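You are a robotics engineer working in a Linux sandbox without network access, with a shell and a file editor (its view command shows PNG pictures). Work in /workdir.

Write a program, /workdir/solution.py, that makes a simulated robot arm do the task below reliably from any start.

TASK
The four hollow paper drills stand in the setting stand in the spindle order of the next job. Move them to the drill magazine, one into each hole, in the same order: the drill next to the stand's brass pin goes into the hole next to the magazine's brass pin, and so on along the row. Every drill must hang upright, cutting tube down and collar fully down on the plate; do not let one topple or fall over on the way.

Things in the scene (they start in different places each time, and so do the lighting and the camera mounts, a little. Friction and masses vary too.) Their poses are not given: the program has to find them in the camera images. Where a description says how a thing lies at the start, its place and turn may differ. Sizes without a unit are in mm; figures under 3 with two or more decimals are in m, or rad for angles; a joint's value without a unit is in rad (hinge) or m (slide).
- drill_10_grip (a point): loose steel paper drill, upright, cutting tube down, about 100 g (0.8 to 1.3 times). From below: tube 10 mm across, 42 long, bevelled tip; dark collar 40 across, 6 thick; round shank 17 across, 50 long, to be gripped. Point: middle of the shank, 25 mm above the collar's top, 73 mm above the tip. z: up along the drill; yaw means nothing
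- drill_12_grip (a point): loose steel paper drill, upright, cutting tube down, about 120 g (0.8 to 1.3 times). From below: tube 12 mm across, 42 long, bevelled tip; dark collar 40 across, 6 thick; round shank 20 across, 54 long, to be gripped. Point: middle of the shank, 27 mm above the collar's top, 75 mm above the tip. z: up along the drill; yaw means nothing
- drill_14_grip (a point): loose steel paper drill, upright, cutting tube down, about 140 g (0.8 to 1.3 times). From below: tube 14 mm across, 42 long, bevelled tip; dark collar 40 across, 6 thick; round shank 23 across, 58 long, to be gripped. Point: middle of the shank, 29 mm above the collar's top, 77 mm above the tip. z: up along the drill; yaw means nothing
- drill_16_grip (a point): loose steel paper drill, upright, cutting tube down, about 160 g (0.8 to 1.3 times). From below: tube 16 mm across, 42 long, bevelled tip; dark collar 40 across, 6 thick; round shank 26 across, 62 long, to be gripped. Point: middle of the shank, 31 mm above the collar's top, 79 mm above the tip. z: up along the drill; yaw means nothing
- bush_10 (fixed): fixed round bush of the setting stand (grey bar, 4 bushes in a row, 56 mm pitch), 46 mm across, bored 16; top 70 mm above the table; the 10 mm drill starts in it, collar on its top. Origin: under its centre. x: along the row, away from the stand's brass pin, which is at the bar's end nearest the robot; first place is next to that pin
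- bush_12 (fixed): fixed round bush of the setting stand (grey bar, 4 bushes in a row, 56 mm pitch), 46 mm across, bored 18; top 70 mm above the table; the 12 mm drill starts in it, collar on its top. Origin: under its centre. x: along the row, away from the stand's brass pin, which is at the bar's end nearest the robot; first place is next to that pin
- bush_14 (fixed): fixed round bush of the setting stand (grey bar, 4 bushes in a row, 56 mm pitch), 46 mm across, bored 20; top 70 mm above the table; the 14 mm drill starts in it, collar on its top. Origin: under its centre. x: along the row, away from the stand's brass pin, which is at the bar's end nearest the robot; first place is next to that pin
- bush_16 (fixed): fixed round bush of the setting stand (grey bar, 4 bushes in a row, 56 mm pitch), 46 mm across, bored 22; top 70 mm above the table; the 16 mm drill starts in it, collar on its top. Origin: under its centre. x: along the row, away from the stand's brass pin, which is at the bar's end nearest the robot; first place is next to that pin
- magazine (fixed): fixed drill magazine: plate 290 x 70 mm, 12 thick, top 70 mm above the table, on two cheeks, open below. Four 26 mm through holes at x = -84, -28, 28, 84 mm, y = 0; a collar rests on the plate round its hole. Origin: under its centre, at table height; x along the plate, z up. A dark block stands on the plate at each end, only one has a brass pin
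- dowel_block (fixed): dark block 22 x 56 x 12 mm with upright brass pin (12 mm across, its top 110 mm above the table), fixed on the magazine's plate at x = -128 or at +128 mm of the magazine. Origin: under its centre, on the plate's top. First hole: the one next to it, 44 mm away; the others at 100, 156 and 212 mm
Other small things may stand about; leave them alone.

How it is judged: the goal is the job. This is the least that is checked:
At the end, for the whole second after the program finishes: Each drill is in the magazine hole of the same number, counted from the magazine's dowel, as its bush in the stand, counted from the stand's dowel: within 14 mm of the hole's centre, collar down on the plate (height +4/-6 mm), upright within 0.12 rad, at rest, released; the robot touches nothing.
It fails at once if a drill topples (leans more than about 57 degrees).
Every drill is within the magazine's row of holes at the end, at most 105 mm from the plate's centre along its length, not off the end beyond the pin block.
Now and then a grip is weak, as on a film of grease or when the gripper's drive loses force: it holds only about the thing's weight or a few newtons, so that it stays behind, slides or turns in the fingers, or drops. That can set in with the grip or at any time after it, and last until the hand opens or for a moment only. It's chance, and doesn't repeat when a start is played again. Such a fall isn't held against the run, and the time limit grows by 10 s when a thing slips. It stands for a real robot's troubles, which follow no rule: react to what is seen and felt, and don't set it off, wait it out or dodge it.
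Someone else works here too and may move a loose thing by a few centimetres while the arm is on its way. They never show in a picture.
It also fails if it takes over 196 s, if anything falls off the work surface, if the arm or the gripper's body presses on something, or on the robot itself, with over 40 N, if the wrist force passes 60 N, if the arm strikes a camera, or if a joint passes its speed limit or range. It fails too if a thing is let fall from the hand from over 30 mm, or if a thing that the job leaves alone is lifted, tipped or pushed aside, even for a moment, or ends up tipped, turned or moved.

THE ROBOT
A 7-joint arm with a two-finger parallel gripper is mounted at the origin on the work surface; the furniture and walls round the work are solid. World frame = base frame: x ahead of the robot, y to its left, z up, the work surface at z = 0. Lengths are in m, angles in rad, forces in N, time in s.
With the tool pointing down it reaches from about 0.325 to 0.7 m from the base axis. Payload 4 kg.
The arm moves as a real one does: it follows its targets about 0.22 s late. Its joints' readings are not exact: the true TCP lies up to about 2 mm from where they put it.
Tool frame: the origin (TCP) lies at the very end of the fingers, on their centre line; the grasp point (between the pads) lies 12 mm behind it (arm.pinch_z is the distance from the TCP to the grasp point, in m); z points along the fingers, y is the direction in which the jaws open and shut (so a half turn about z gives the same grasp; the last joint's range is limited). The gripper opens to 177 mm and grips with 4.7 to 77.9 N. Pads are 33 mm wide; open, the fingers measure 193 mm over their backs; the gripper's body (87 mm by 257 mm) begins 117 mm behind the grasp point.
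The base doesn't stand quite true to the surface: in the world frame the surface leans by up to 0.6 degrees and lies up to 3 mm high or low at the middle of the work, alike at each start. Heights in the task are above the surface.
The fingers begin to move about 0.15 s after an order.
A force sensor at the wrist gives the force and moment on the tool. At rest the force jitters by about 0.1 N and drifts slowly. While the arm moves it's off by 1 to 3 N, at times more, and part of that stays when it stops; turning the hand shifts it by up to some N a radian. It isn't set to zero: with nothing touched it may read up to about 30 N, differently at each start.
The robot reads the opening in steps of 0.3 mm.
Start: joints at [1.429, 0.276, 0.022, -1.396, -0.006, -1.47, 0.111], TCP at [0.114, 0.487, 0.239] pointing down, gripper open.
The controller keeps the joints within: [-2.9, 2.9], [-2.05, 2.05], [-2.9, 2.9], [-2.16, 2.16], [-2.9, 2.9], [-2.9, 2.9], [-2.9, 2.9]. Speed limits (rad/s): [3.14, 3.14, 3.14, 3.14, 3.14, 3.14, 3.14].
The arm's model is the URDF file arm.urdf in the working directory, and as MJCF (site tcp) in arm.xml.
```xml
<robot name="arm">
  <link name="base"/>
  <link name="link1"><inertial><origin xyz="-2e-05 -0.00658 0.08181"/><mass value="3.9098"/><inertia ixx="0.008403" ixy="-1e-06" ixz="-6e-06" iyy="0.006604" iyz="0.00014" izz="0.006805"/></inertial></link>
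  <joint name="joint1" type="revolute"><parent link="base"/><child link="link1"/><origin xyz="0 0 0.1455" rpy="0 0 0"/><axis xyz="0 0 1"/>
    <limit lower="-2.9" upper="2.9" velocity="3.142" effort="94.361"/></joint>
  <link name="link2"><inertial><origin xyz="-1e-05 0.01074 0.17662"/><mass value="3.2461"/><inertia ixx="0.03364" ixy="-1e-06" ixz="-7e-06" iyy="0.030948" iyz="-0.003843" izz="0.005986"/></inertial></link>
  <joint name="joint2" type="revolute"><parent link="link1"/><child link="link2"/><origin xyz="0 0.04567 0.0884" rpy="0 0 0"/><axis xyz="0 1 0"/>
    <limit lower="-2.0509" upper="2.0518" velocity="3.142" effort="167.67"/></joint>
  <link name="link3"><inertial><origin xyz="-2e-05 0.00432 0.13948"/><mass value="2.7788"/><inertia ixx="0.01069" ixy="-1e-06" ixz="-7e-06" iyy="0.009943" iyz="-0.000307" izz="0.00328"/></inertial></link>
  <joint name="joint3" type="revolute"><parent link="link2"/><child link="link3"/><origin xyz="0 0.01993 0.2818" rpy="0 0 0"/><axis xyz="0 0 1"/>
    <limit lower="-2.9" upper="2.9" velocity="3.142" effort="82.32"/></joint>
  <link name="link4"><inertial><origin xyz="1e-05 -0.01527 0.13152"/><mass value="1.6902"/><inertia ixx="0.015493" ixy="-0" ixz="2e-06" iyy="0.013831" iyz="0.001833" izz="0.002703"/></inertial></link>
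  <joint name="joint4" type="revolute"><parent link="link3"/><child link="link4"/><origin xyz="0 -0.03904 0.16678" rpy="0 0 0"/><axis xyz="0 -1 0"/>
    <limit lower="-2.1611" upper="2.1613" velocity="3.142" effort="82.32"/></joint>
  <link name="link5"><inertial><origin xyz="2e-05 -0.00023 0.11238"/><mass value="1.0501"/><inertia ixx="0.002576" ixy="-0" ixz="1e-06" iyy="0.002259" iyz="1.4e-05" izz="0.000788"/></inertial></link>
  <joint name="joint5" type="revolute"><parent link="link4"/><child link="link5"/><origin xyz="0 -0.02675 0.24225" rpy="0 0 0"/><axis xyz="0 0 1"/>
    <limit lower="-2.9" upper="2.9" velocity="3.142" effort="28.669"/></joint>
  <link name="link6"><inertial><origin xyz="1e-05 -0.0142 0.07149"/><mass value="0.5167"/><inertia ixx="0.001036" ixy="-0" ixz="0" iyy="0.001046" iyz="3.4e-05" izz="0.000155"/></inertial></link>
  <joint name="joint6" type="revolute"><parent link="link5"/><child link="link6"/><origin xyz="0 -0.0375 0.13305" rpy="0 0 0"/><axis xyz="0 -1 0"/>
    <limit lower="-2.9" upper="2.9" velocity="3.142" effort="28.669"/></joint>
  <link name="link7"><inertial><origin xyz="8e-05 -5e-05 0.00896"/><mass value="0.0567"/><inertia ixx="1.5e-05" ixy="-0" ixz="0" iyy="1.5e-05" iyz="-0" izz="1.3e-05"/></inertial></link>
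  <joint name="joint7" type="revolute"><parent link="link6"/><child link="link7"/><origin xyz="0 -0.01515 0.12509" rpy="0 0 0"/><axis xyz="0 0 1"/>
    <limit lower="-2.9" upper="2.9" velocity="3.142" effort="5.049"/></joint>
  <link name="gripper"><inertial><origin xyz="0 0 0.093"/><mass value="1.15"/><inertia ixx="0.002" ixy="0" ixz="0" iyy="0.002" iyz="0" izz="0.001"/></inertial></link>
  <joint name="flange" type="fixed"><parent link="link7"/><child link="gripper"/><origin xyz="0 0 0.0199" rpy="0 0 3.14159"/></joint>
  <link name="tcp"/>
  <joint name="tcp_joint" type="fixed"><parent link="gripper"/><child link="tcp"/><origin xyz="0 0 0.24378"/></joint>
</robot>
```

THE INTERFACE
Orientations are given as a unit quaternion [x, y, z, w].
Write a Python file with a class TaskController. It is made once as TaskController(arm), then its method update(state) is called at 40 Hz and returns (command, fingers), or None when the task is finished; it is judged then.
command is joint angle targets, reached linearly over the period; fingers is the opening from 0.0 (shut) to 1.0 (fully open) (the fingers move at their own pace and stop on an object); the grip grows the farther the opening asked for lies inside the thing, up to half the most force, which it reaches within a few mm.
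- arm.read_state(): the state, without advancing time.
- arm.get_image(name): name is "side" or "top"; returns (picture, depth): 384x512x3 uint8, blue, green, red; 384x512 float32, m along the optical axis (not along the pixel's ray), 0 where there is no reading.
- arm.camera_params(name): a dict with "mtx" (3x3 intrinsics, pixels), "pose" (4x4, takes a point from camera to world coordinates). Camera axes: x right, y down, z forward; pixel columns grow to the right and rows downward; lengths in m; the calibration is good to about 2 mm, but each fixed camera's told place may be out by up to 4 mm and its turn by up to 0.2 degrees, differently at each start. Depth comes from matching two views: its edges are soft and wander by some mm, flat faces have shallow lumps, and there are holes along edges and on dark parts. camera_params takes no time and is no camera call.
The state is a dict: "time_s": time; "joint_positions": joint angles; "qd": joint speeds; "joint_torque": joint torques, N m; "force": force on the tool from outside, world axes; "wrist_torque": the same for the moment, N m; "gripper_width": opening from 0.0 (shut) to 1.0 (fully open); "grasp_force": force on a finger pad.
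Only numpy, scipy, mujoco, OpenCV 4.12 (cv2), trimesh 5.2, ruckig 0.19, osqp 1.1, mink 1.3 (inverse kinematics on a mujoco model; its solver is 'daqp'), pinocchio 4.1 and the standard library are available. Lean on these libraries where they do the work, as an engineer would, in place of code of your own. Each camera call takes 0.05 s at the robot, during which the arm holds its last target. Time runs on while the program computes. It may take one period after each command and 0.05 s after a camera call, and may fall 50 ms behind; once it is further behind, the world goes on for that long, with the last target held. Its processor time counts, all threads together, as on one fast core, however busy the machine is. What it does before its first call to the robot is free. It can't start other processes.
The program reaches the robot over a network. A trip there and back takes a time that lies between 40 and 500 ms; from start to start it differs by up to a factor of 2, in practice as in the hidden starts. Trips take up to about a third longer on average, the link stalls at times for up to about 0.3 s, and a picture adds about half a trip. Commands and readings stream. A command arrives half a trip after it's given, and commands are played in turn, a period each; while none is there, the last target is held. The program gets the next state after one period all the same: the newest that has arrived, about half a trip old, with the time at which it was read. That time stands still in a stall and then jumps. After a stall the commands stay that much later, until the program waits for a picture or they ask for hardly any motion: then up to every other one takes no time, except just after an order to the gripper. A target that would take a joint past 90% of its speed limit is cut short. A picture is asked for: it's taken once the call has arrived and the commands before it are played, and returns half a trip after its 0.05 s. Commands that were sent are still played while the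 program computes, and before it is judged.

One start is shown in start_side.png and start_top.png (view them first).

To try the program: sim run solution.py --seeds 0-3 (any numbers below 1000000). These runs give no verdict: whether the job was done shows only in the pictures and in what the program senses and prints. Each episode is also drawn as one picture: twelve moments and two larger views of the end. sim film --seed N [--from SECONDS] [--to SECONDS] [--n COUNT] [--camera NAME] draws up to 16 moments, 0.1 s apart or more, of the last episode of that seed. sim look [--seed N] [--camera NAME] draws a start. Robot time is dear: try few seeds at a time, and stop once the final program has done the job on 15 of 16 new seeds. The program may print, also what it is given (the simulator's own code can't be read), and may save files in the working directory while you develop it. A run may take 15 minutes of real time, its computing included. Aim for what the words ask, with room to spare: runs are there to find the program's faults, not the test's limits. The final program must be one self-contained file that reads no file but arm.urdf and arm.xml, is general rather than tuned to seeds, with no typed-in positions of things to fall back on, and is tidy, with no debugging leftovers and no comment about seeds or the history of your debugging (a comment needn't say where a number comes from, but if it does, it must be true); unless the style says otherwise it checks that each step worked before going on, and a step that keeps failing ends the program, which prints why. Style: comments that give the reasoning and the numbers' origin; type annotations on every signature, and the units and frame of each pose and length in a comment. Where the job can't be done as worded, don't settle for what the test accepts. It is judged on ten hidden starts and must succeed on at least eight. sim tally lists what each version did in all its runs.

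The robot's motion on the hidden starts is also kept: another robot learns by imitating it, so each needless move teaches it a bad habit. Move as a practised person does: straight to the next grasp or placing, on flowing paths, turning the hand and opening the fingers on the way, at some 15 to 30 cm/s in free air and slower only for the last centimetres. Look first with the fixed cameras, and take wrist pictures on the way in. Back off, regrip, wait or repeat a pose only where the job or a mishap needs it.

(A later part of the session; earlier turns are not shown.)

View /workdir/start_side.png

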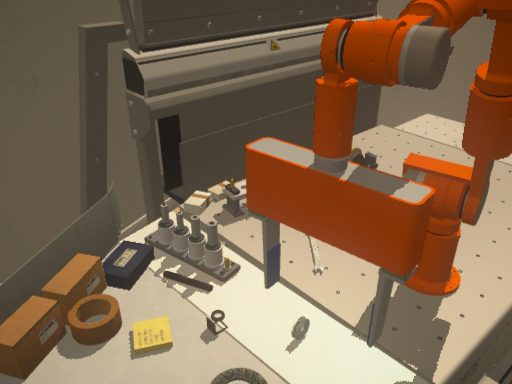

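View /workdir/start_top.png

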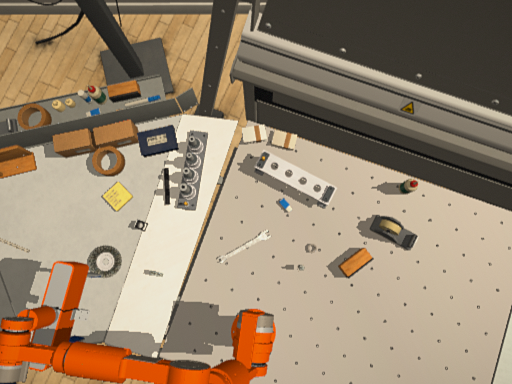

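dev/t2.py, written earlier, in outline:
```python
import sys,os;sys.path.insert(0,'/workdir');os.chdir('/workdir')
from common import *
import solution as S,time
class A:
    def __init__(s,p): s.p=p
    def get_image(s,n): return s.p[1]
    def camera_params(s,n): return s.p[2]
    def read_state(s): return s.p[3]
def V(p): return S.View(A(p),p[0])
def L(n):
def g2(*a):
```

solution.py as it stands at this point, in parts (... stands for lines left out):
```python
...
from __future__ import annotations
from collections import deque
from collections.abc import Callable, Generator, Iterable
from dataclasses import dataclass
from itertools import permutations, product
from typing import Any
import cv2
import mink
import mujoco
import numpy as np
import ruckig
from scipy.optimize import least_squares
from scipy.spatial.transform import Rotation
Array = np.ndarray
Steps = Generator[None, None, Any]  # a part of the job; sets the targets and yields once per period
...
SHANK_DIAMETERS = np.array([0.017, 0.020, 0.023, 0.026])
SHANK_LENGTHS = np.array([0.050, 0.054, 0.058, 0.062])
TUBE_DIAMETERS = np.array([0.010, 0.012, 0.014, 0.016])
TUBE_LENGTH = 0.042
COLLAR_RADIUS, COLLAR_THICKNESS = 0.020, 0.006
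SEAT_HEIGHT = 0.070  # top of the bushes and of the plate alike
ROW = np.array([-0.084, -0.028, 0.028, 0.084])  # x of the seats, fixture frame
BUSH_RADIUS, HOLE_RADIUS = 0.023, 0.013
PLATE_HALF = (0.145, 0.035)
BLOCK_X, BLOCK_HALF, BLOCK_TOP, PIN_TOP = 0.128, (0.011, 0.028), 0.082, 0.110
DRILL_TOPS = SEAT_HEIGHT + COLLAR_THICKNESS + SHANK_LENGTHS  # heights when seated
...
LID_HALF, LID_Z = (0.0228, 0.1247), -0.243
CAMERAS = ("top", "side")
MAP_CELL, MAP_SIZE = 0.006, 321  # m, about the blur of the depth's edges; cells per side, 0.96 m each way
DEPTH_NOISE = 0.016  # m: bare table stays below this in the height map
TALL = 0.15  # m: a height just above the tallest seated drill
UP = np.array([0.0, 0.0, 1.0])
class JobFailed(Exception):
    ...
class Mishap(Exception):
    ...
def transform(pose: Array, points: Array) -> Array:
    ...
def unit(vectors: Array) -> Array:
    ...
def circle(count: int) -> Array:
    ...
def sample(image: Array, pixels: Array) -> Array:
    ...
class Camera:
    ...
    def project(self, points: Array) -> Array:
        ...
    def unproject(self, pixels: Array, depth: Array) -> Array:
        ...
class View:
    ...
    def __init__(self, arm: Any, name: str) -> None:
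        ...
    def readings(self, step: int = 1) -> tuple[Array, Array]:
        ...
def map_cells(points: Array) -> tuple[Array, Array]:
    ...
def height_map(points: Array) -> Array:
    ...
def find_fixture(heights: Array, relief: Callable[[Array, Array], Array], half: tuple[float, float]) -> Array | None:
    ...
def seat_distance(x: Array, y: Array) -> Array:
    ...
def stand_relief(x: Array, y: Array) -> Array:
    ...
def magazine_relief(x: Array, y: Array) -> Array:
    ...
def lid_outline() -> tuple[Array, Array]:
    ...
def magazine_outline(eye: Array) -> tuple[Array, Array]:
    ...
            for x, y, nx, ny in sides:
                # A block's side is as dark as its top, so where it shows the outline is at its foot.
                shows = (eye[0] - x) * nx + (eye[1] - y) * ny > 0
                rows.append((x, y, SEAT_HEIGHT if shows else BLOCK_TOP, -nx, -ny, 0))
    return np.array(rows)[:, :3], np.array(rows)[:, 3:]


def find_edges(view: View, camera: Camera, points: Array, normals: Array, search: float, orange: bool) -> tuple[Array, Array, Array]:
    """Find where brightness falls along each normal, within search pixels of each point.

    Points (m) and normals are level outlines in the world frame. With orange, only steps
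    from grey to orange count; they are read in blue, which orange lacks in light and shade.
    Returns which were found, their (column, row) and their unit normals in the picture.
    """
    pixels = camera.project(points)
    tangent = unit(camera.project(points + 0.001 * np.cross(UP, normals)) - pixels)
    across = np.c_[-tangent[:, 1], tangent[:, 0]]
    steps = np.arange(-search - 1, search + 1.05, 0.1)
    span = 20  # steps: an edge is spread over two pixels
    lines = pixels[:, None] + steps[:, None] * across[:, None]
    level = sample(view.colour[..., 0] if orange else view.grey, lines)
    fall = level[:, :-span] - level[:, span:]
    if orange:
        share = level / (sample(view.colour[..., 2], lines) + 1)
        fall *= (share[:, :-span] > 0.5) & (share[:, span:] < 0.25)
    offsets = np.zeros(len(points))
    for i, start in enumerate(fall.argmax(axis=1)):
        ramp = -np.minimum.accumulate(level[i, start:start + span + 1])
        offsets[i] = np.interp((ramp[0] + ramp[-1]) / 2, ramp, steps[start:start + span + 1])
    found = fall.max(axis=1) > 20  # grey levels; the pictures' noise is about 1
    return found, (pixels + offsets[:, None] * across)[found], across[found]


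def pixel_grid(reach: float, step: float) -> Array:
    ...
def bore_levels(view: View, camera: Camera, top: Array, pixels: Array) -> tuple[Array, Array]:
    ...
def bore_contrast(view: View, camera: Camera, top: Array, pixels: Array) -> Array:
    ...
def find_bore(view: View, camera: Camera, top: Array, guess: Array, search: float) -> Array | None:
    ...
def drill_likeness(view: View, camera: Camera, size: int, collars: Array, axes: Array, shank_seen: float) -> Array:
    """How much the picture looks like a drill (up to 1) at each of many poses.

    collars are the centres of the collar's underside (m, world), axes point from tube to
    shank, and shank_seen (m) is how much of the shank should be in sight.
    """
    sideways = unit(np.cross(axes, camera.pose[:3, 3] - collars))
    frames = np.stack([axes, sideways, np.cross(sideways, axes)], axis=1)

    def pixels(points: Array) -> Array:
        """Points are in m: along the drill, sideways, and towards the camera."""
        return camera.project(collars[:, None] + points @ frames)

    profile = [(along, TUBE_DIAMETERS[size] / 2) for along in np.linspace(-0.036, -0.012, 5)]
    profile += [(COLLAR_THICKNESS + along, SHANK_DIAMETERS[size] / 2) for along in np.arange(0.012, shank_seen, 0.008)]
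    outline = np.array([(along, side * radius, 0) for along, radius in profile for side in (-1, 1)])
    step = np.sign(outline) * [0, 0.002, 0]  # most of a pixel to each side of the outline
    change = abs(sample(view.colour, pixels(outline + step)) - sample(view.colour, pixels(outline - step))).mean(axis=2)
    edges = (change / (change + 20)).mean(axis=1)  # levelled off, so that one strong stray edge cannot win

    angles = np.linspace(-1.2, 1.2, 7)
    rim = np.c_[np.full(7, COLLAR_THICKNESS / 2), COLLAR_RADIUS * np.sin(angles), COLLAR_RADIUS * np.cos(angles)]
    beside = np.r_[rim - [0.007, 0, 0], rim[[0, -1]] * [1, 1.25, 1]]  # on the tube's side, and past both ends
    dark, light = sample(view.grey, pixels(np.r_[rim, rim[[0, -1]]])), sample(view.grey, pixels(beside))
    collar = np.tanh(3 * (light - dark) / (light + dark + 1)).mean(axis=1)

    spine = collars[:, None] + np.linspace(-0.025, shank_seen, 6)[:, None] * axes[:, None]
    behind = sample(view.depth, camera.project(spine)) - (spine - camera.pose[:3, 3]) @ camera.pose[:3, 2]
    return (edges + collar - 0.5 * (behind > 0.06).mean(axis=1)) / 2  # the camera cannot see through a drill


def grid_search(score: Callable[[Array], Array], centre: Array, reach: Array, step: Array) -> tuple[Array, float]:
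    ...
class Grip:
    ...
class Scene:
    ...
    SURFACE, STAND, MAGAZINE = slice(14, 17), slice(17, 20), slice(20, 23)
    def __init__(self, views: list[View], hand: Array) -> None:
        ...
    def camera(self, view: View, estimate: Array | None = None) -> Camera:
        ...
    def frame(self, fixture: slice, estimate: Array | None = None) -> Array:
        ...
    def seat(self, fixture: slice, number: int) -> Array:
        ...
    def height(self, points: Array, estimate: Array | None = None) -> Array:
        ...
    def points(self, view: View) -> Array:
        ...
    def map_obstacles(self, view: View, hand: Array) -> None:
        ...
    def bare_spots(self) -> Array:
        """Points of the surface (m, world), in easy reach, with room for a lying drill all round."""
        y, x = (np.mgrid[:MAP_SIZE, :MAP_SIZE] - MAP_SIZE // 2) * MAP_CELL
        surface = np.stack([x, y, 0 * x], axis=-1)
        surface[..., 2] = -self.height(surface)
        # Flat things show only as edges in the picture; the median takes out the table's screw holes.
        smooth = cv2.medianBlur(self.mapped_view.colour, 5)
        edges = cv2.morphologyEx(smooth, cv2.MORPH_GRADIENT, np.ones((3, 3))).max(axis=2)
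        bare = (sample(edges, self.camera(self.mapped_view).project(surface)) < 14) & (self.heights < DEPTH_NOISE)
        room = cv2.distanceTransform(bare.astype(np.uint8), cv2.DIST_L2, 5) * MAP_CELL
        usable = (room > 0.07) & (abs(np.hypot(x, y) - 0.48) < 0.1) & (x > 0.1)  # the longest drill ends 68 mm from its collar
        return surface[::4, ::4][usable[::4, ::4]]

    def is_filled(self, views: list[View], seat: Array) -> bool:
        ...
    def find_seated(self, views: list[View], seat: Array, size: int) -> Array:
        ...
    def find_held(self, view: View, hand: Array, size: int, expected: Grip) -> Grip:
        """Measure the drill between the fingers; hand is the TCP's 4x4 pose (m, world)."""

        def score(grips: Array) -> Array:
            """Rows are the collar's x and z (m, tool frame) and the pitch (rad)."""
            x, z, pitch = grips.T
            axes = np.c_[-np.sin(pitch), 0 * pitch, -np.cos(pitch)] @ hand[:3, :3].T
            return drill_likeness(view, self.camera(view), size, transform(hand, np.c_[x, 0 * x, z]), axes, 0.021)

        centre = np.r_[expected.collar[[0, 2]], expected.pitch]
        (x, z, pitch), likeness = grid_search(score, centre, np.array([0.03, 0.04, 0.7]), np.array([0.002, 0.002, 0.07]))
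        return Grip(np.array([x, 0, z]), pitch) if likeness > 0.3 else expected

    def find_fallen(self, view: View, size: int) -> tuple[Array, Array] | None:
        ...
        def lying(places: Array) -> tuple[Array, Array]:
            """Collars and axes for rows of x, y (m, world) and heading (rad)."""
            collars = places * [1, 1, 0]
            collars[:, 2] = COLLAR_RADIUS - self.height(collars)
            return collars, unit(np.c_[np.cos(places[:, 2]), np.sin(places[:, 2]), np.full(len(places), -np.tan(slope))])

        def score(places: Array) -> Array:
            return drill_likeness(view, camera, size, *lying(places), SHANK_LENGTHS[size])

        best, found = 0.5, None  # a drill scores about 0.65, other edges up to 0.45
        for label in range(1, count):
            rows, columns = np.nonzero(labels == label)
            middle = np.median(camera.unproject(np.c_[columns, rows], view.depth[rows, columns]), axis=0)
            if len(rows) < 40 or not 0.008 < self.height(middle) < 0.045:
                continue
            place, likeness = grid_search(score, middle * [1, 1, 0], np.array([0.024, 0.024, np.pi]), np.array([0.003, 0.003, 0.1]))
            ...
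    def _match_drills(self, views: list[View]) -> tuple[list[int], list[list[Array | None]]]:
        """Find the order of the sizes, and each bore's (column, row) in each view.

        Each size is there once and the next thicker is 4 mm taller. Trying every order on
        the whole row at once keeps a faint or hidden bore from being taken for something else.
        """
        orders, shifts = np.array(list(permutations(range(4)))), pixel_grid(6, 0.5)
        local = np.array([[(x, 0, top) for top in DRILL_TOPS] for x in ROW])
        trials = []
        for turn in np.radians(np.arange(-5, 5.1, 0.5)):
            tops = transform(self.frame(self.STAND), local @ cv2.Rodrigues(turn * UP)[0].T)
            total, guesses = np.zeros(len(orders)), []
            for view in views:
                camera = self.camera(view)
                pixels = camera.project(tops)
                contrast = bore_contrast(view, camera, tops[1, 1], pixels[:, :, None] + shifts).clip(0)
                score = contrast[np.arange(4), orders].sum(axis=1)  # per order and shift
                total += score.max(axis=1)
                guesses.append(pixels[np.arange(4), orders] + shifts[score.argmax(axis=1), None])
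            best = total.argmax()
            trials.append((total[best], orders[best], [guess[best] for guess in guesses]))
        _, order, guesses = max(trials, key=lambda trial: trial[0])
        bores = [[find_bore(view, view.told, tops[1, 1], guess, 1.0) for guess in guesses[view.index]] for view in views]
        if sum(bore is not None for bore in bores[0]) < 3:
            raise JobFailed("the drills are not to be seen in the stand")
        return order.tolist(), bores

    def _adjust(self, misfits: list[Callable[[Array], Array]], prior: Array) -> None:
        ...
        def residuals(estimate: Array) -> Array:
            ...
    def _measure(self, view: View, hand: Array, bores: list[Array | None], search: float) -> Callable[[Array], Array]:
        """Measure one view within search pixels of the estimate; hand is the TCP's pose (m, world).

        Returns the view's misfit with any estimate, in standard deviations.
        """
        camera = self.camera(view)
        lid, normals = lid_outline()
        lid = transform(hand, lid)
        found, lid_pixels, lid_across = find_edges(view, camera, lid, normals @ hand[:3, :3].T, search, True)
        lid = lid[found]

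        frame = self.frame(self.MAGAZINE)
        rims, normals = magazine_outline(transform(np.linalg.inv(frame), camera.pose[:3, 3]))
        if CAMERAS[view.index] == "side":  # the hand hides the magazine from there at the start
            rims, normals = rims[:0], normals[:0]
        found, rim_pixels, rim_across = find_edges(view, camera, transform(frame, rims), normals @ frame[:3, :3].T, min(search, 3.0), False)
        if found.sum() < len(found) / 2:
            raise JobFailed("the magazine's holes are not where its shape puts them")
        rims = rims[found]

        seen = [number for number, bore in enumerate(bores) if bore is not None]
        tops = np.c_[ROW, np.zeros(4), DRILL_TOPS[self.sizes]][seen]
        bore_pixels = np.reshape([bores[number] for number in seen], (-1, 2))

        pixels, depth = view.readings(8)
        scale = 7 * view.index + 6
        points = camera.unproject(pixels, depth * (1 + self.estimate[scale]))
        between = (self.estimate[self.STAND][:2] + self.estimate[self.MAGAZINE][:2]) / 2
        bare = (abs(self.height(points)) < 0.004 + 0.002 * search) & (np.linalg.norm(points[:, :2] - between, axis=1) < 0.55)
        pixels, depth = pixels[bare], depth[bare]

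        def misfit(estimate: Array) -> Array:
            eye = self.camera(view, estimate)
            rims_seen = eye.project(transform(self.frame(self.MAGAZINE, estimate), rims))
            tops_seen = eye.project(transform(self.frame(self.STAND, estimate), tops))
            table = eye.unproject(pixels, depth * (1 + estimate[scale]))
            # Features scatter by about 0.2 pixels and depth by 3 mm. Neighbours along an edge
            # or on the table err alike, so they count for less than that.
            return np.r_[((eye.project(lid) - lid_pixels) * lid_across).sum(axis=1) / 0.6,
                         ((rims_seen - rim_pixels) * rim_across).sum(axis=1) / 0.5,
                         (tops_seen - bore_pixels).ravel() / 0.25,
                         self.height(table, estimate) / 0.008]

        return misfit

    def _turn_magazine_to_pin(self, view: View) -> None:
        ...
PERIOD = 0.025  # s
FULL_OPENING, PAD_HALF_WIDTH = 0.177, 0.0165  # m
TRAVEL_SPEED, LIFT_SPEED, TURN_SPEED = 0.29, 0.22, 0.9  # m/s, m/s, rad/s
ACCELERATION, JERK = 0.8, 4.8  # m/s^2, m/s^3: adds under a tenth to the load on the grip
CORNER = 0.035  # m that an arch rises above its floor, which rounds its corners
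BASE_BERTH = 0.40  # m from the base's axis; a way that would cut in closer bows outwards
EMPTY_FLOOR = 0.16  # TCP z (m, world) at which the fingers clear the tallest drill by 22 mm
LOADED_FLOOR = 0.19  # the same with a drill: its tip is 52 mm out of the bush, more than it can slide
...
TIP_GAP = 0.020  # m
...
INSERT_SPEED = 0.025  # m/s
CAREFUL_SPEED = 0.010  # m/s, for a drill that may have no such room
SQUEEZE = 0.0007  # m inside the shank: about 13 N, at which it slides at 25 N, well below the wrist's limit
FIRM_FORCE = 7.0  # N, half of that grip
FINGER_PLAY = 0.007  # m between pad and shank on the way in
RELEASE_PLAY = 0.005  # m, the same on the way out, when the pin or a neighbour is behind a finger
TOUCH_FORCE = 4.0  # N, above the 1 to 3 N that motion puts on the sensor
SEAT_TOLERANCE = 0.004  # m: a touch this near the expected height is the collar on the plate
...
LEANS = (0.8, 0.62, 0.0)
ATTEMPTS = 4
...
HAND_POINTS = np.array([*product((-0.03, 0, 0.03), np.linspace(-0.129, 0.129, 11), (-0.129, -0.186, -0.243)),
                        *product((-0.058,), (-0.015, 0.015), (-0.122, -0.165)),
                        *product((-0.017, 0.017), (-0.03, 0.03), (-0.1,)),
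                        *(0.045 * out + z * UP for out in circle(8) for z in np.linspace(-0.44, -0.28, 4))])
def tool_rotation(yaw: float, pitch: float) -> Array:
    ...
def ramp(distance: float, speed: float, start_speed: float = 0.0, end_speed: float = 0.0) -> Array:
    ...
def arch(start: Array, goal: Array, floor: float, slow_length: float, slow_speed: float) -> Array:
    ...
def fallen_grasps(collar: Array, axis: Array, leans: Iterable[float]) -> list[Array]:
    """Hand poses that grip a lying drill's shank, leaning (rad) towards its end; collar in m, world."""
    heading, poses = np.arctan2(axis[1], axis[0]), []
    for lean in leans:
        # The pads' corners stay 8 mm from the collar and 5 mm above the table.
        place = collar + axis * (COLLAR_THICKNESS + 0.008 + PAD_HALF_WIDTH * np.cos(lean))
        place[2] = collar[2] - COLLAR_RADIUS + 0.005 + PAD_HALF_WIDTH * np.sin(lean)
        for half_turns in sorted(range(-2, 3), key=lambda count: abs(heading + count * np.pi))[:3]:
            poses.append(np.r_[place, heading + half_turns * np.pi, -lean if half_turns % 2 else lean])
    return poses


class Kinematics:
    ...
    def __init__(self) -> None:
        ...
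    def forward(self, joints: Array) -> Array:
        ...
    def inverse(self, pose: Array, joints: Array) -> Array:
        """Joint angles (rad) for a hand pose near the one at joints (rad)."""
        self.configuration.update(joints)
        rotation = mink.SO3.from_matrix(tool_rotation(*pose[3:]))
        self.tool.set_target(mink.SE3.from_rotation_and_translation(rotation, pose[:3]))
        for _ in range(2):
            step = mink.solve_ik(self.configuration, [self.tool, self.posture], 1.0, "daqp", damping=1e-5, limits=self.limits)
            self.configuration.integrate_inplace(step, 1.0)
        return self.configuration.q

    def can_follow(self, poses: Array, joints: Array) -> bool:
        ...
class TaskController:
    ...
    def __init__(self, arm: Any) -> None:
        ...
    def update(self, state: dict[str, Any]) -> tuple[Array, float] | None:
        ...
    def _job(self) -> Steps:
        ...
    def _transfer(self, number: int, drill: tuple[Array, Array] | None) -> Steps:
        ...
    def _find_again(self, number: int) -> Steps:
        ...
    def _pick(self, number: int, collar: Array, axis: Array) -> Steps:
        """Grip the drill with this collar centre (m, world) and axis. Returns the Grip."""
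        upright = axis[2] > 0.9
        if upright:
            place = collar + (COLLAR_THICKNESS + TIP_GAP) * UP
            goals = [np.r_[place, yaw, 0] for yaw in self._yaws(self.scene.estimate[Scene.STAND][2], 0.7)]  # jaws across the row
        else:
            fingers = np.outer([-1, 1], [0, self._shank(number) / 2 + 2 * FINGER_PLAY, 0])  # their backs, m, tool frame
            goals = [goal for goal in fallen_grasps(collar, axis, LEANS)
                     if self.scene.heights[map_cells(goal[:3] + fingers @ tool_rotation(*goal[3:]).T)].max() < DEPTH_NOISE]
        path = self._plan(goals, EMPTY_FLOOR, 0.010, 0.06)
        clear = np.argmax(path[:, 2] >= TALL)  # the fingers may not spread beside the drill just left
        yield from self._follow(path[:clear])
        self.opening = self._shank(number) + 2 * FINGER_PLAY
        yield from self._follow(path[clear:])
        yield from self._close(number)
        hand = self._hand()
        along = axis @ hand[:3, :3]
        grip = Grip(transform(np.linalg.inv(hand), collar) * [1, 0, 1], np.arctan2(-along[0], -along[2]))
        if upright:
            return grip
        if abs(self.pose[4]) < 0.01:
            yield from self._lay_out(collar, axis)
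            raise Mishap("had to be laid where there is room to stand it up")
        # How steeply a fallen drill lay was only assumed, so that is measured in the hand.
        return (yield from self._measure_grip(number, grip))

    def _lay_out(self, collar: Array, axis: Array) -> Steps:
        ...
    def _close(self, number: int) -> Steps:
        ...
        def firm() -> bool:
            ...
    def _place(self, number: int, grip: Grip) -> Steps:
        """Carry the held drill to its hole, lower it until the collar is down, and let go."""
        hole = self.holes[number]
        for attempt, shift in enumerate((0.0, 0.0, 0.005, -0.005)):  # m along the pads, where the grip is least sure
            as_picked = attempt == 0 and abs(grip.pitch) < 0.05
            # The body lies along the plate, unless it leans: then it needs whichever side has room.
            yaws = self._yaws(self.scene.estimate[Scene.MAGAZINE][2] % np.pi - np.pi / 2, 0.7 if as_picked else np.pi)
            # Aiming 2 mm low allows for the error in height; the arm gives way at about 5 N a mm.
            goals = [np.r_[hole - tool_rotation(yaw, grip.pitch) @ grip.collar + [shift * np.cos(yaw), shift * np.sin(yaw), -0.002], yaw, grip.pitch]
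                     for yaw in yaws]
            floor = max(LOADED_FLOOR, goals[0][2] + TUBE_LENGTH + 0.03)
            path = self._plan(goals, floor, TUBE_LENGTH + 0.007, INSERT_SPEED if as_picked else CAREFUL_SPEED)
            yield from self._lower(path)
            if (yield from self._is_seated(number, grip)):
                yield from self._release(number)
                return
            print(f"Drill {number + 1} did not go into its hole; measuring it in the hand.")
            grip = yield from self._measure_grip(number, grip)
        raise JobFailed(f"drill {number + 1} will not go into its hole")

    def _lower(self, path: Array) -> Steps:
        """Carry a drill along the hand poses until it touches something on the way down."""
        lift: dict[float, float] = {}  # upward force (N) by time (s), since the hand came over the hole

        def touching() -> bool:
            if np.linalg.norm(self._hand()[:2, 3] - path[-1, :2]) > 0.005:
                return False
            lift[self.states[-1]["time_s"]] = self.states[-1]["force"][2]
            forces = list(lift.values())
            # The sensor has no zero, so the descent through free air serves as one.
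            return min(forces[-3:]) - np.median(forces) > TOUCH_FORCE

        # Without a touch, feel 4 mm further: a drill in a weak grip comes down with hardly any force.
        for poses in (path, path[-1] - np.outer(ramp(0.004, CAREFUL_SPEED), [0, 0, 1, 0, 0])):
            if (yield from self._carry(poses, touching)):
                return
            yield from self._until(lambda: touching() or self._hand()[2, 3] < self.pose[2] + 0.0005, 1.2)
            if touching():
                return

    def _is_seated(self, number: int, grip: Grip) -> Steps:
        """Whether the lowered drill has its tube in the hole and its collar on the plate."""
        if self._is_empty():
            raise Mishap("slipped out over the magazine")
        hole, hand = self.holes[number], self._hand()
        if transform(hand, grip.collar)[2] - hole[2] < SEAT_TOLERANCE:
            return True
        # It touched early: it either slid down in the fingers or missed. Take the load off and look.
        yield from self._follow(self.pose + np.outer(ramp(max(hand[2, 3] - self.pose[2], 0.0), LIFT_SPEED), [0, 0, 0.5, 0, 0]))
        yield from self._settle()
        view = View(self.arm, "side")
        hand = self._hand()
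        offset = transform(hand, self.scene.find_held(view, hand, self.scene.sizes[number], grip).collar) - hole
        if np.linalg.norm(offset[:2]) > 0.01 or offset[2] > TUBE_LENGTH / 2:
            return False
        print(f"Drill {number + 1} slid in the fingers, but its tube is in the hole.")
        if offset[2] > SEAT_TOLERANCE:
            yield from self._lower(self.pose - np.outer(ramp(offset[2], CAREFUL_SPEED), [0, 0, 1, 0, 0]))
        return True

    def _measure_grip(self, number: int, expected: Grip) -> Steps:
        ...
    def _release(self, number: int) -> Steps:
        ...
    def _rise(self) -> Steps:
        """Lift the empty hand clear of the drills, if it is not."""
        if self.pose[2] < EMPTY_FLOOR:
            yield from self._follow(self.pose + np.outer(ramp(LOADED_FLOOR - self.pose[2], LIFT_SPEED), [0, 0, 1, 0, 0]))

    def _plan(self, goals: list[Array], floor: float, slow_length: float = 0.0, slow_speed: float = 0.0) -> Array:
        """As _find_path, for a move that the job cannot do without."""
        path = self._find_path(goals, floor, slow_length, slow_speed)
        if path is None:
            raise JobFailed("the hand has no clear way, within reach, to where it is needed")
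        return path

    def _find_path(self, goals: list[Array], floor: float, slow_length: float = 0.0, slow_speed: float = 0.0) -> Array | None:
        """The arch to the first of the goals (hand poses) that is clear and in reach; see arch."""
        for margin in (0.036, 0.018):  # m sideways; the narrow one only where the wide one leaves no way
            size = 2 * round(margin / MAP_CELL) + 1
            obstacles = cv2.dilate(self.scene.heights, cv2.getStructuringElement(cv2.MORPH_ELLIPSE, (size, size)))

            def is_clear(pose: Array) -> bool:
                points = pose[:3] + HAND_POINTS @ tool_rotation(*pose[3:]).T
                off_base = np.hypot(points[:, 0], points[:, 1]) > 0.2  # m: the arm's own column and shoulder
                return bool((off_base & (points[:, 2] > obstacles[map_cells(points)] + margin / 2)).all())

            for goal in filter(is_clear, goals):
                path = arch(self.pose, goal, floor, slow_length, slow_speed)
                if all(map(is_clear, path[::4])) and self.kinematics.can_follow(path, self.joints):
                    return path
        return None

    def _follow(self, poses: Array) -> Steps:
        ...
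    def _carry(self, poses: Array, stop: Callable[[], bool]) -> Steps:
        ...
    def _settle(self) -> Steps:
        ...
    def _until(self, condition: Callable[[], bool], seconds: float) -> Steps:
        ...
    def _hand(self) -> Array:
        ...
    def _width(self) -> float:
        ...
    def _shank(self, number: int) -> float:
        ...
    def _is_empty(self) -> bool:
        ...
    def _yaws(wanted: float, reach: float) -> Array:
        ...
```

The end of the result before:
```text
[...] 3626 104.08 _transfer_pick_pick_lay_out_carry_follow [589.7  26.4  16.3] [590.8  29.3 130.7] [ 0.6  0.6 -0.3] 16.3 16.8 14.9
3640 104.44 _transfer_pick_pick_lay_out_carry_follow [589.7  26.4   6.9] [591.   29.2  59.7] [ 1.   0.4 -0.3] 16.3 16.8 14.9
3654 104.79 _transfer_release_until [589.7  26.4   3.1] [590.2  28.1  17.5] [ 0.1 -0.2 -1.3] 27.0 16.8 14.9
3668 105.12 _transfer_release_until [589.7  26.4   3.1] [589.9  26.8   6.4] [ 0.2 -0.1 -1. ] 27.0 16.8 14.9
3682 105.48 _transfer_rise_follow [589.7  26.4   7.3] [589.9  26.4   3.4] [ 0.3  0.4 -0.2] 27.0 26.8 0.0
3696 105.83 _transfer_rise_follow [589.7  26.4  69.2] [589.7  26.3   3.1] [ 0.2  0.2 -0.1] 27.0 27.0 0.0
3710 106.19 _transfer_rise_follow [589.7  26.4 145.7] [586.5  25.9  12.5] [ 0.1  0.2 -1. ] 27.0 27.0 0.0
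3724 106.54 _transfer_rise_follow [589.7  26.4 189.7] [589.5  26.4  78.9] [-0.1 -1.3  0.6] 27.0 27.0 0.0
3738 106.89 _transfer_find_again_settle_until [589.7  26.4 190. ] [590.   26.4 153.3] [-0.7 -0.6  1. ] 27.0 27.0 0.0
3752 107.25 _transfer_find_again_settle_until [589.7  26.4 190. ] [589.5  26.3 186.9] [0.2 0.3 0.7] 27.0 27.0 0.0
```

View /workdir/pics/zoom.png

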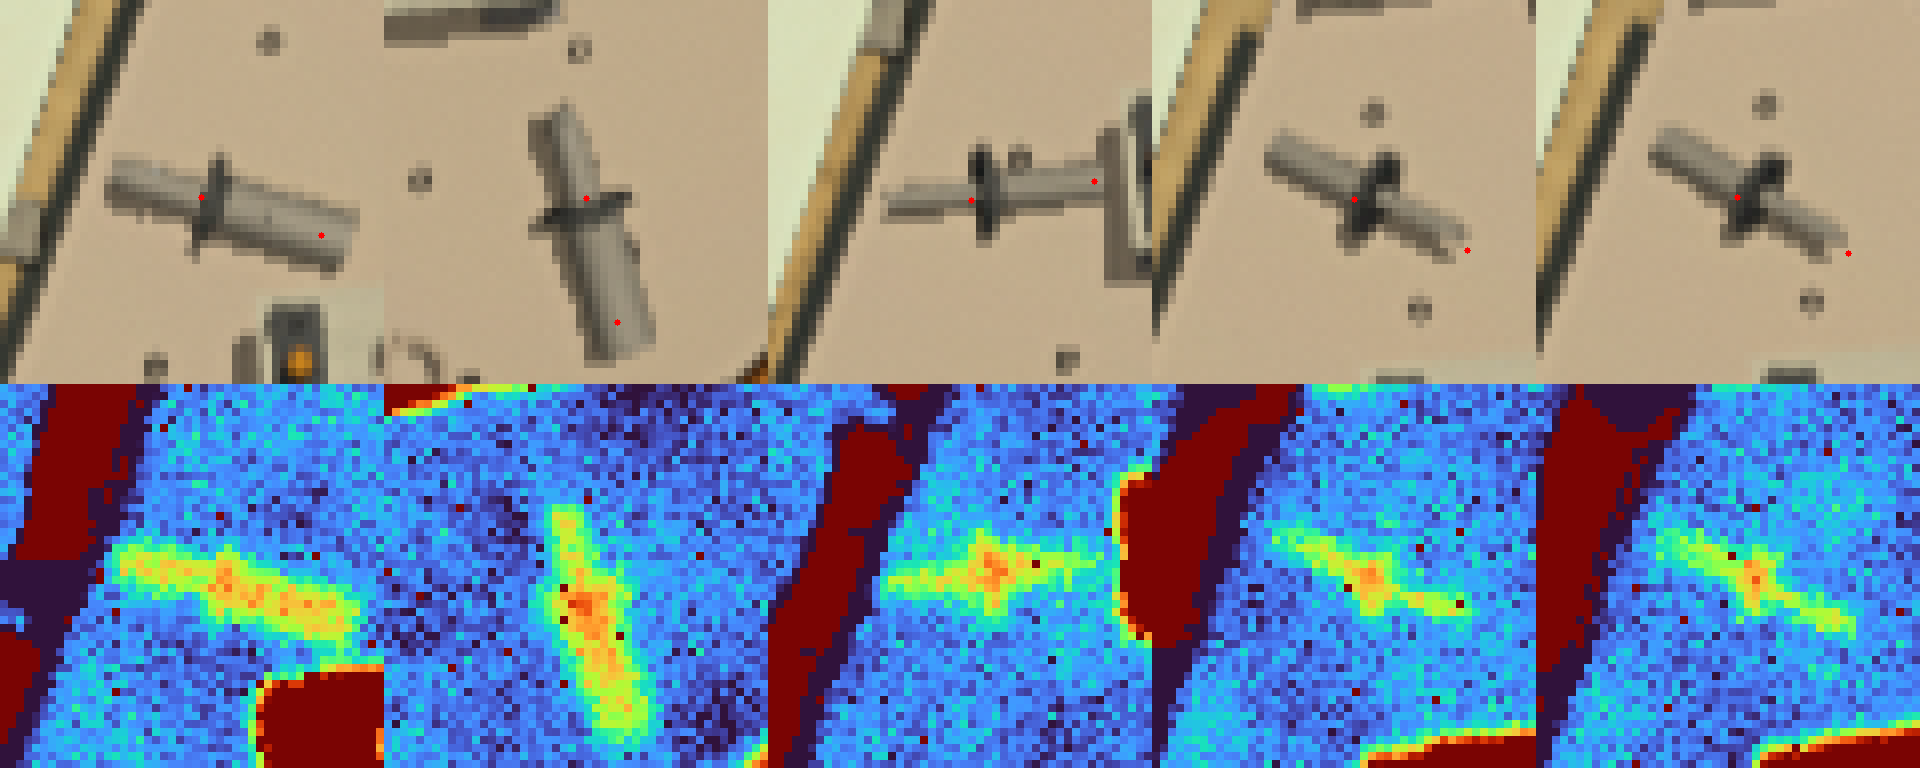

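```bash
cd /workdir; python - <<'E'
s=open('solution.py').read()
def rep(a,b,new):
    global s
    i=s.index(a);j=s.index(b,i);s=s[:i]+new+s[j:]
def sub(a,b):
    global s
    assert a in s,a
    s=s.replace(a,b)
rep("    change = abs(sample(view.colour","    edges = (change",'''    if shank_seen >= SHANK_LENGTHS[size]:  # the ends tell which way round it lies, so they count threefold
        ends = np.repeat([[-TUBE_LENGTH, 0, 0], [COLLAR_THICKNESS + shank_seen, 0, 0]], 3, axis=0)
        outline, step = np.r_[outline, ends], np.r_[step, 0.003 * np.sign(ends)]
    inside, outside = sample(view.colour, pixels(outline - step)), sample(view.colour, pixels(outline + step))
    # A shadow's edge changes the brightness only; the steel's edge changes the tint as well.
    tint = unit(inside + 1) - unit(outside + 1)
    change = (0.4 * abs(inside - outside) + 600 * abs(tint)).mean(axis=2)
''')
sub("            if len(rows) < 40 or not 0.008 < self.height(middle) < 0.045:\n                continue\n","            if len(rows) < 40 or not 0.008 < self.height(middle) < 0.045 or np.linalg.norm(middle) > 0.75:\n                continue  # too small, too low or high, or out of reach\n")
sub("        # The pads' corners stay 8 mm from the collar and 5 mm above the table.\n        place = collar + axis * (COLLAR_THICKNESS + 0.008 + PAD_HALF_WIDTH * np.cos(lean))","        # The pads' corners stay 8 to 11 mm from the collar and 5 mm above the table.\n        place = collar + axis * (COLLAR_THICKNESS + (0.011 + PAD_HALF_WIDTH) * np.cos(lean))")
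# line lengths
sub("def find_edges(view: View, camera: Camera, points: Array, normals: Array, search: float, orange","def find_edges(view: View, camera: Camera, points: Array, normals: Array, search: float,\n               orange")
sub("        usable = (room > 0.07) & (abs(np.hypot(x, y) - 0.48) < 0.1) & (x > 0.1)  # the longest drill ends 68 mm from its collar","        # The longest drill ends 68 mm from its collar.\n        usable = (room > 0.07) & (abs(np.hypot(x, y) - 0.48) < 0.1) & (x > 0.1)")
sub("        (x, z, pitch), likeness = grid_search(score, centre, np.array([0.03, 0.04, 0.7]), np.array([0.002, 0.002, 0.07]))","        reach, step = np.array([0.03, 0.04, 0.7]), np.array([0.002, 0.002, 0.07])\n        (x, z, pitch), likeness = grid_search(score, centre, reach, step)")
sub("            return collars, unit(np.c_[np.cos(places[:, 2]), np.sin(places[:, 2]), np.full(len(places), -np.tan(slope))])","            heading = places[:, 2]\n            return collars, unit(np.c_[np.cos(heading), np.sin(heading), np.full(len(places), -np.tan(slope))])")
sub("            place, likeness = grid_search(score, middle * [1, 1, 0], np.array([0.024, 0.024, np.pi]), np.array([0.003, 0.003, 0.1]))","            reach, step = np.array([0.024, 0.024, np.pi]), np.array([0.002, 0.002, 0.1])\n            place, likeness = grid_search(score, middle * [1, 1, 0], reach, step)")
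sub("for guess in guesses[view.index]] for view in views]","for guess in guesses[view.index]]\n                 for view in views]")
sub("normals @ frame[:3, :3].T, min(search, 3.0), False)","normals @ frame[:3, :3].T,\n                                                   min(search, 3.0), False)")
sub("        bare = (abs(self.height(points)) < 0.004 + 0.002 * search) & (np.linalg.norm(points[:, :2] - between, axis=1) < 0.55)","        near = np.linalg.norm(points[:, :2] - between, axis=1) < 0.55\n        bare = near & (abs(self.height(points)) < 0.004 + 0.002 * search)  # a band (m) that narrows with the search")
sub('1.0, "daqp", damping','1.0, "daqp",\n                                 damping')
sub("            goals = [np.r_[place, yaw, 0] for yaw in self._yaws(self.scene.estimate[Scene.STAND][2], 0.7)]  # jaws across the row","            row = self.scene.estimate[Scene.STAND][2]  # at this yaw (rad) the jaws close across the row\n            goals = [np.r_[place, yaw, 0] for yaw in self._yaws(row, 0.7)]")
rep("            goals = [goal for goal in fallen_grasps","        path = self._plan(goals, EMPTY",'''            heights = self.scene.heights
            goals = [goal for goal in fallen_grasps(collar, axis, LEANS)
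                     if heights[map_cells(goal[:3] + fingers @ tool_rotation(*goal[3:]).T)].max() < DEPTH_NOISE]
''')
rep("            goals = [np.r_[hole - tool_rotation","            floor = max(",'''            aims = hole + np.c_[shift * np.cos(yaws), shift * np.sin(yaws), np.full(len(yaws), -0.002)]
            goals = [np.r_[aim - tool_rotation(yaw, grip.pitch) @ grip.collar, yaw, grip.pitch]
                     for aim, yaw in zip(aims, yaws)]
            # The tip comes in plumb from about 30 mm above the plate at least, and slowly from 5 mm above it.
''')
sub("def arch(",'''def plumb(start: Array, rise: float, speed: float) -> Array:
    """Hand poses, one per period, from start straight up by rise (m; down if negative) at speed (m/s)."""
    return start + np.outer(ramp(abs(rise), speed), [0, 0, np.sign(rise), 0, 0])


def arch(''')
sub("Take the load off and look.\n        yield from self._follow(self.pose + np.outer(ramp(max(hand[2, 3] - self.pose[2], 0.0), LIFT_SPEED), [0, 0, 0.5, 0, 0]))","The target has run on\n        # past the touch; taking half of that back eases the load without lifting the drill far.\n        yield from self._follow(plumb(self.pose, (hand[2, 3] - self.pose[2]) / 2, LIFT_SPEED))")
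sub("self.pose + np.outer(ramp(LOADED_FLOOR - self.pose[2], LIFT_SPEED), [0, 0, 1, 0, 0])","plumb(self.pose, LOADED_FLOOR - self.pose[2], LIFT_SPEED)")
sub("self.pose - np.outer(ramp(offset[2], CAREFUL_SPEED), [0, 0, 1, 0, 0])","plumb(self.pose, -offset[2], CAREFUL_SPEED)")
sub("path[-1] - np.outer(ramp(0.004, CAREFUL_SPEED), [0, 0, 1, 0, 0])","plumb(path[-1], -0.004, CAREFUL_SPEED)")
sub("path = self._plan(goals, EMPTY_FLOOR, 0.010, 0.06)","path = self._plan(goals, EMPTY_FLOOR, slow_length=0.010, slow_speed=0.06)")
open('solution.py','w').write(s)
E
awk 'length>120{print NR}' solution.py; cd dev; cat > t9.py <<'E'
from t2 import *
def g3(f,c,r,s):
    a=gs(f,c,r,s)
    if r[2]>3: print('   ',a[0],round(a[1],2),'flipped',round(gs(f,a[0]+[0,0,np.pi],np.array([.012,.012,.3]),s)[1],2))
    else: print('   held',a[0],round(a[1],2))
    return a
S.grid_search=g3
for name,sizes in(('inj3',[3,3,0,0,0]),('stage0',[2,0,1]),('r147991',[3,1,1])):
  log,pics,sc=L(name)
  for p,sz in zip([p for p in pics[2:] if p[0]=='top' and fk(p[3]['joint_positions'])[1,3]>.44],sizes):
    print(name,sz);sc.find_fallen(V(p),sz)
for name,gg in(('inj1',[(2,0,.026,0)]),('inj3',[(3,.025,.012,1.06)]),('r147991',[(3,-.019,.016,-.88),(1,-.025,.012,-1.13)])):
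  log,pics,sc=L(name)
  for p,g in zip([p for p in pics if p[4]>0 and 'measure' in log[p[4]-1][3]],gg): print(g);sc.find_held(V(p),fk(p[3]['joint_positions']),g[0],S.Grip(np.array([g[1],0,g[2]]),g[3]))
log,pics,sc=L('inj1')
for p,sz,k in zip([p for p in pics if p[4]>0 and 'is_seated' in log[p[4]-1][3]],(1,2),(2,1)):
    T=fk(p[3]['joint_positions']);print(S.transform(T,sc.find_held(V(p),T,sz,S.Grip(np.array([0,0,.026]),0)).collar)-sc.seat(sc.MAGAZINE,k))
E
python t9.py
```

```text
962
inj3 3
Traceback (most recent call last):
  File "/workdir/dev/t9.py", line 11, in <module>
    print(name,sz);sc.find_fallen(V(p),sz)
                   ~~~~~~~~~~~~~~^^^^^^^^^
  File "/workdir/solution.py", line 468, in find_fallen
    place, likeness = grid_search(score, middle * [1, 1, 0], reach, step)
                      ~~~~~~~~~~~^^^^^^^^^^^^^^^^^^^^^^^^^^^^^^^^^^^^^^^^
  File "/workdir/dev/t9.py", line 3, in g3
    a=gs(f,c,r,s)
  File "/workdir/solution.py", line 307, in grid_search
    scores = score(grid)
  File "/workdir/solution.py", line 459, in score
    return drill_likeness(view, camera, size, *lying(places), SHANK_LENGTHS[size])
  File "/workdir/solution.py", line 285, in drill_likeness
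    inside, outside = sample(view.colour, pixels(outline - step)), sample(view.colour, pixels(outline + step))
                      ~~~~~~^^^^^^^^^^^^^^^^^^^^^^^^^^^^^^^^^^^^^
  File "/workdir/solution.py", line 83, in sample
    values = cv2.remap(image, table, None, cv2.INTER_LINEAR, borderMode=cv2.BORDER_REPLICATE)
cv2.error: OpenCV(4.12.0) /io/opencv/modules/imgproc/src/imgwarp.cpp:1713: error: (-215:Assertion failed) dst.cols < SHRT_MAX && dst.rows < SHRT_MAX && src.cols < SHRT_MAX && src.rows < SHRT_MAX in function 'remap'
```

```bash
cd /workdir; python - <<'E'
s=open('solution.py').read()
s=s.replace("        scores = score(grid)\n","        # In parts, since cv2.remap takes fewer than 32767 rows.\n        scores = np.concatenate([score(part) for part in np.array_split(grid, len(grid) // 4000 + 1)])\n")
s=s.replace("def _find_path(self, goals: list[Array], floor: float, slow_length: float = 0.0, slow","def _find_path(self, goals: list[Array], floor: float, slow_length: float = 0.0,\n                   slow")
open('solution.py','w').write(s)
E
cd dev; time python t9.py
```

```text
inj3 3
    [ 0.5402  0.0381 -1.8638] 0.6 flipped 0.49
inj3 3
    [ 0.357  -0.2851 -2.8749] 0.6 flipped 0.46
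inj3 0
    [ 0.7115 -0.0825 -0.3083] 0.45 flipped 0.16
    [ 0.5767 -0.4507 -0.486 ] 0.36 flipped 0.1
    [ 0.4517  0.0801 -1.5083] 0.63 flipped 0.52
inj3 0
    [ 0.5737  0.0159 -1.986 ] 0.59 flipped 0.52
inj3 0
    [ 0.7261 -0.0418 -0.3416] 0.45 flipped 0.31
    [ 0.5709  0.0197 -2.0305] 0.59 flipped 0.51
stage0 2
    [0.3876 0.091  2.8251] 0.63 flipped 0.46
stage0 0
    [ 0.7301 -0.0287 -0.4638] 0.49 flipped 0.31
    [0.3894 0.0907 2.7584] 0.58 flipped 0.45
    [0.3452 0.0362 2.0251] 0.61 flipped 0.56
stage0 1
    [ 0.4709  0.1071 -0.286 ] 0.56 flipped 0.49
    [0.3891 0.091  2.7806] 0.59 flipped 0.45
    [0.3452 0.0365 2.0251] 0.65 flipped 0.51
r147991 3
    [ 0.413   0.0448 -1.2638] 0.62 flipped 0.44
r147991 1
    [ 0.5303  0.0002 -1.4527] 0.59 flipped 0.47
r147991 1
    [ 0.428  -0.0021 -1.9527] 0.61 flipped 0.47
(2, 0, 0.026, 0)
   held [0.0033 0.0147 0.3267] 0.63
(3, 0.025, 0.012, 1.06)
   held [0.0214 0.0116 1.0833] 0.56
(3, -0.019, 0.016, -0.88)
   held [-0.0197  0.0147 -0.8333] 0.58
(1, -0.025, 0.012, -1.13)
   held [-0.025   0.012  -1.1144] 0.58
   held [-0.0031  0.0313 -0.0856] 0.39
[-0.0026 -0.0006  0.0008]
   held [0.0022 0.0156 0.3967] 0.56
[0.0031 0.0014 0.0425]

real	0m15.246s
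user	0m27.848s
sys	0m0.488s
```

```bash
cd /workdir; python - <<'E'
s=open('solution.py').read()
i=s.index("    beside = np.r_[rim");j=s.index("    collar = np.tanh")
s=s[:i]+'''    dark = sample(view.grey, pixels(np.r_[rim, rim[[0, -1]]]))
    # It is lighter past both ends of the rim, and beside it on the side whose dark face is turned away.
    below, above = (sample(view.grey, pixels(np.r_[rim + [along, 0, 0], rim[[0, -1]] * [1, 1.25, 1]]))
                    for along in (-0.007, 0.007))
    top_shows = ((camera.pose[:3, 3] - collars) * axes).sum(axis=1, keepdims=True) > 0
    light = np.where(top_shows, below, above)
'''+s[j:]
open('solution.py','w').write(s)
E
cd dev; OMP_NUM_THREADS=1 python t9.py
```

```text
inj3 3
    [ 0.54    0.0377 -1.8638] 0.54 flipped 0.5
inj3 3
    [ 0.3566 -0.2851 -2.8749] 0.57 flipped 0.5
inj3 0
    [ 0.7169 -0.0553  1.4695] 0.35 flipped 0.27
    [ 0.5922 -0.4482  3.0473] 0.36 flipped 0.15
    [ 0.4517  0.0797 -1.5083] 0.61 flipped 0.56
inj3 0
    [0.5686 0.0062 0.9584] 0.59 flipped 0.54
inj3 0
    [ 0.7208 -0.0558  1.4251] 0.35 flipped 0.27
    [0.5691 0.0071 1.0362] 0.58 flipped 0.55
stage0 2
    [0.3872 0.0912 2.8251] 0.62 flipped 0.52
stage0 0
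    [ 0.7232 -0.0563  1.3695] 0.4 flipped 0.26
    [0.3885 0.0907 2.8251] 0.57 flipped 0.53
    [0.3439 0.0369 2.0473] 0.64 flipped 0.56
stage0 1
    [ 0.4725  0.1022 -0.1971] 0.6 flipped 0.52
    [0.3878 0.091  2.8362] 0.59 flipped 0.52
    [0.3448 0.0372 2.0251] 0.65 flipped 0.53
r147991 3
    [ 0.4132  0.0435 -1.2638] 0.54 flipped 0.46
r147991 1
    [ 0.5279 -0.0056 -1.3749] 0.55 flipped 0.51
r147991 1
    [ 0.4271 -0.0034 -1.9416] 0.57 flipped 0.48
(2, 0, 0.026, 0)
   held [0.0033 0.0147 0.3267] 0.63
(3, 0.025, 0.012, 1.06)
   held [0.0214 0.0116 1.0833] 0.56
(3, -0.019, 0.016, -0.88)
   held [-0.0197  0.0147 -0.8333] 0.58
(1, -0.025, 0.012, -1.13)
   held [-0.025   0.012  -1.1144] 0.58
   held [-0.0031  0.0313 -0.0856] 0.39
[-0.0026 -0.0006  0.0008]
   held [0.0022 0.0156 0.3967] 0.56
[0.0031 0.0014 0.0425]
```

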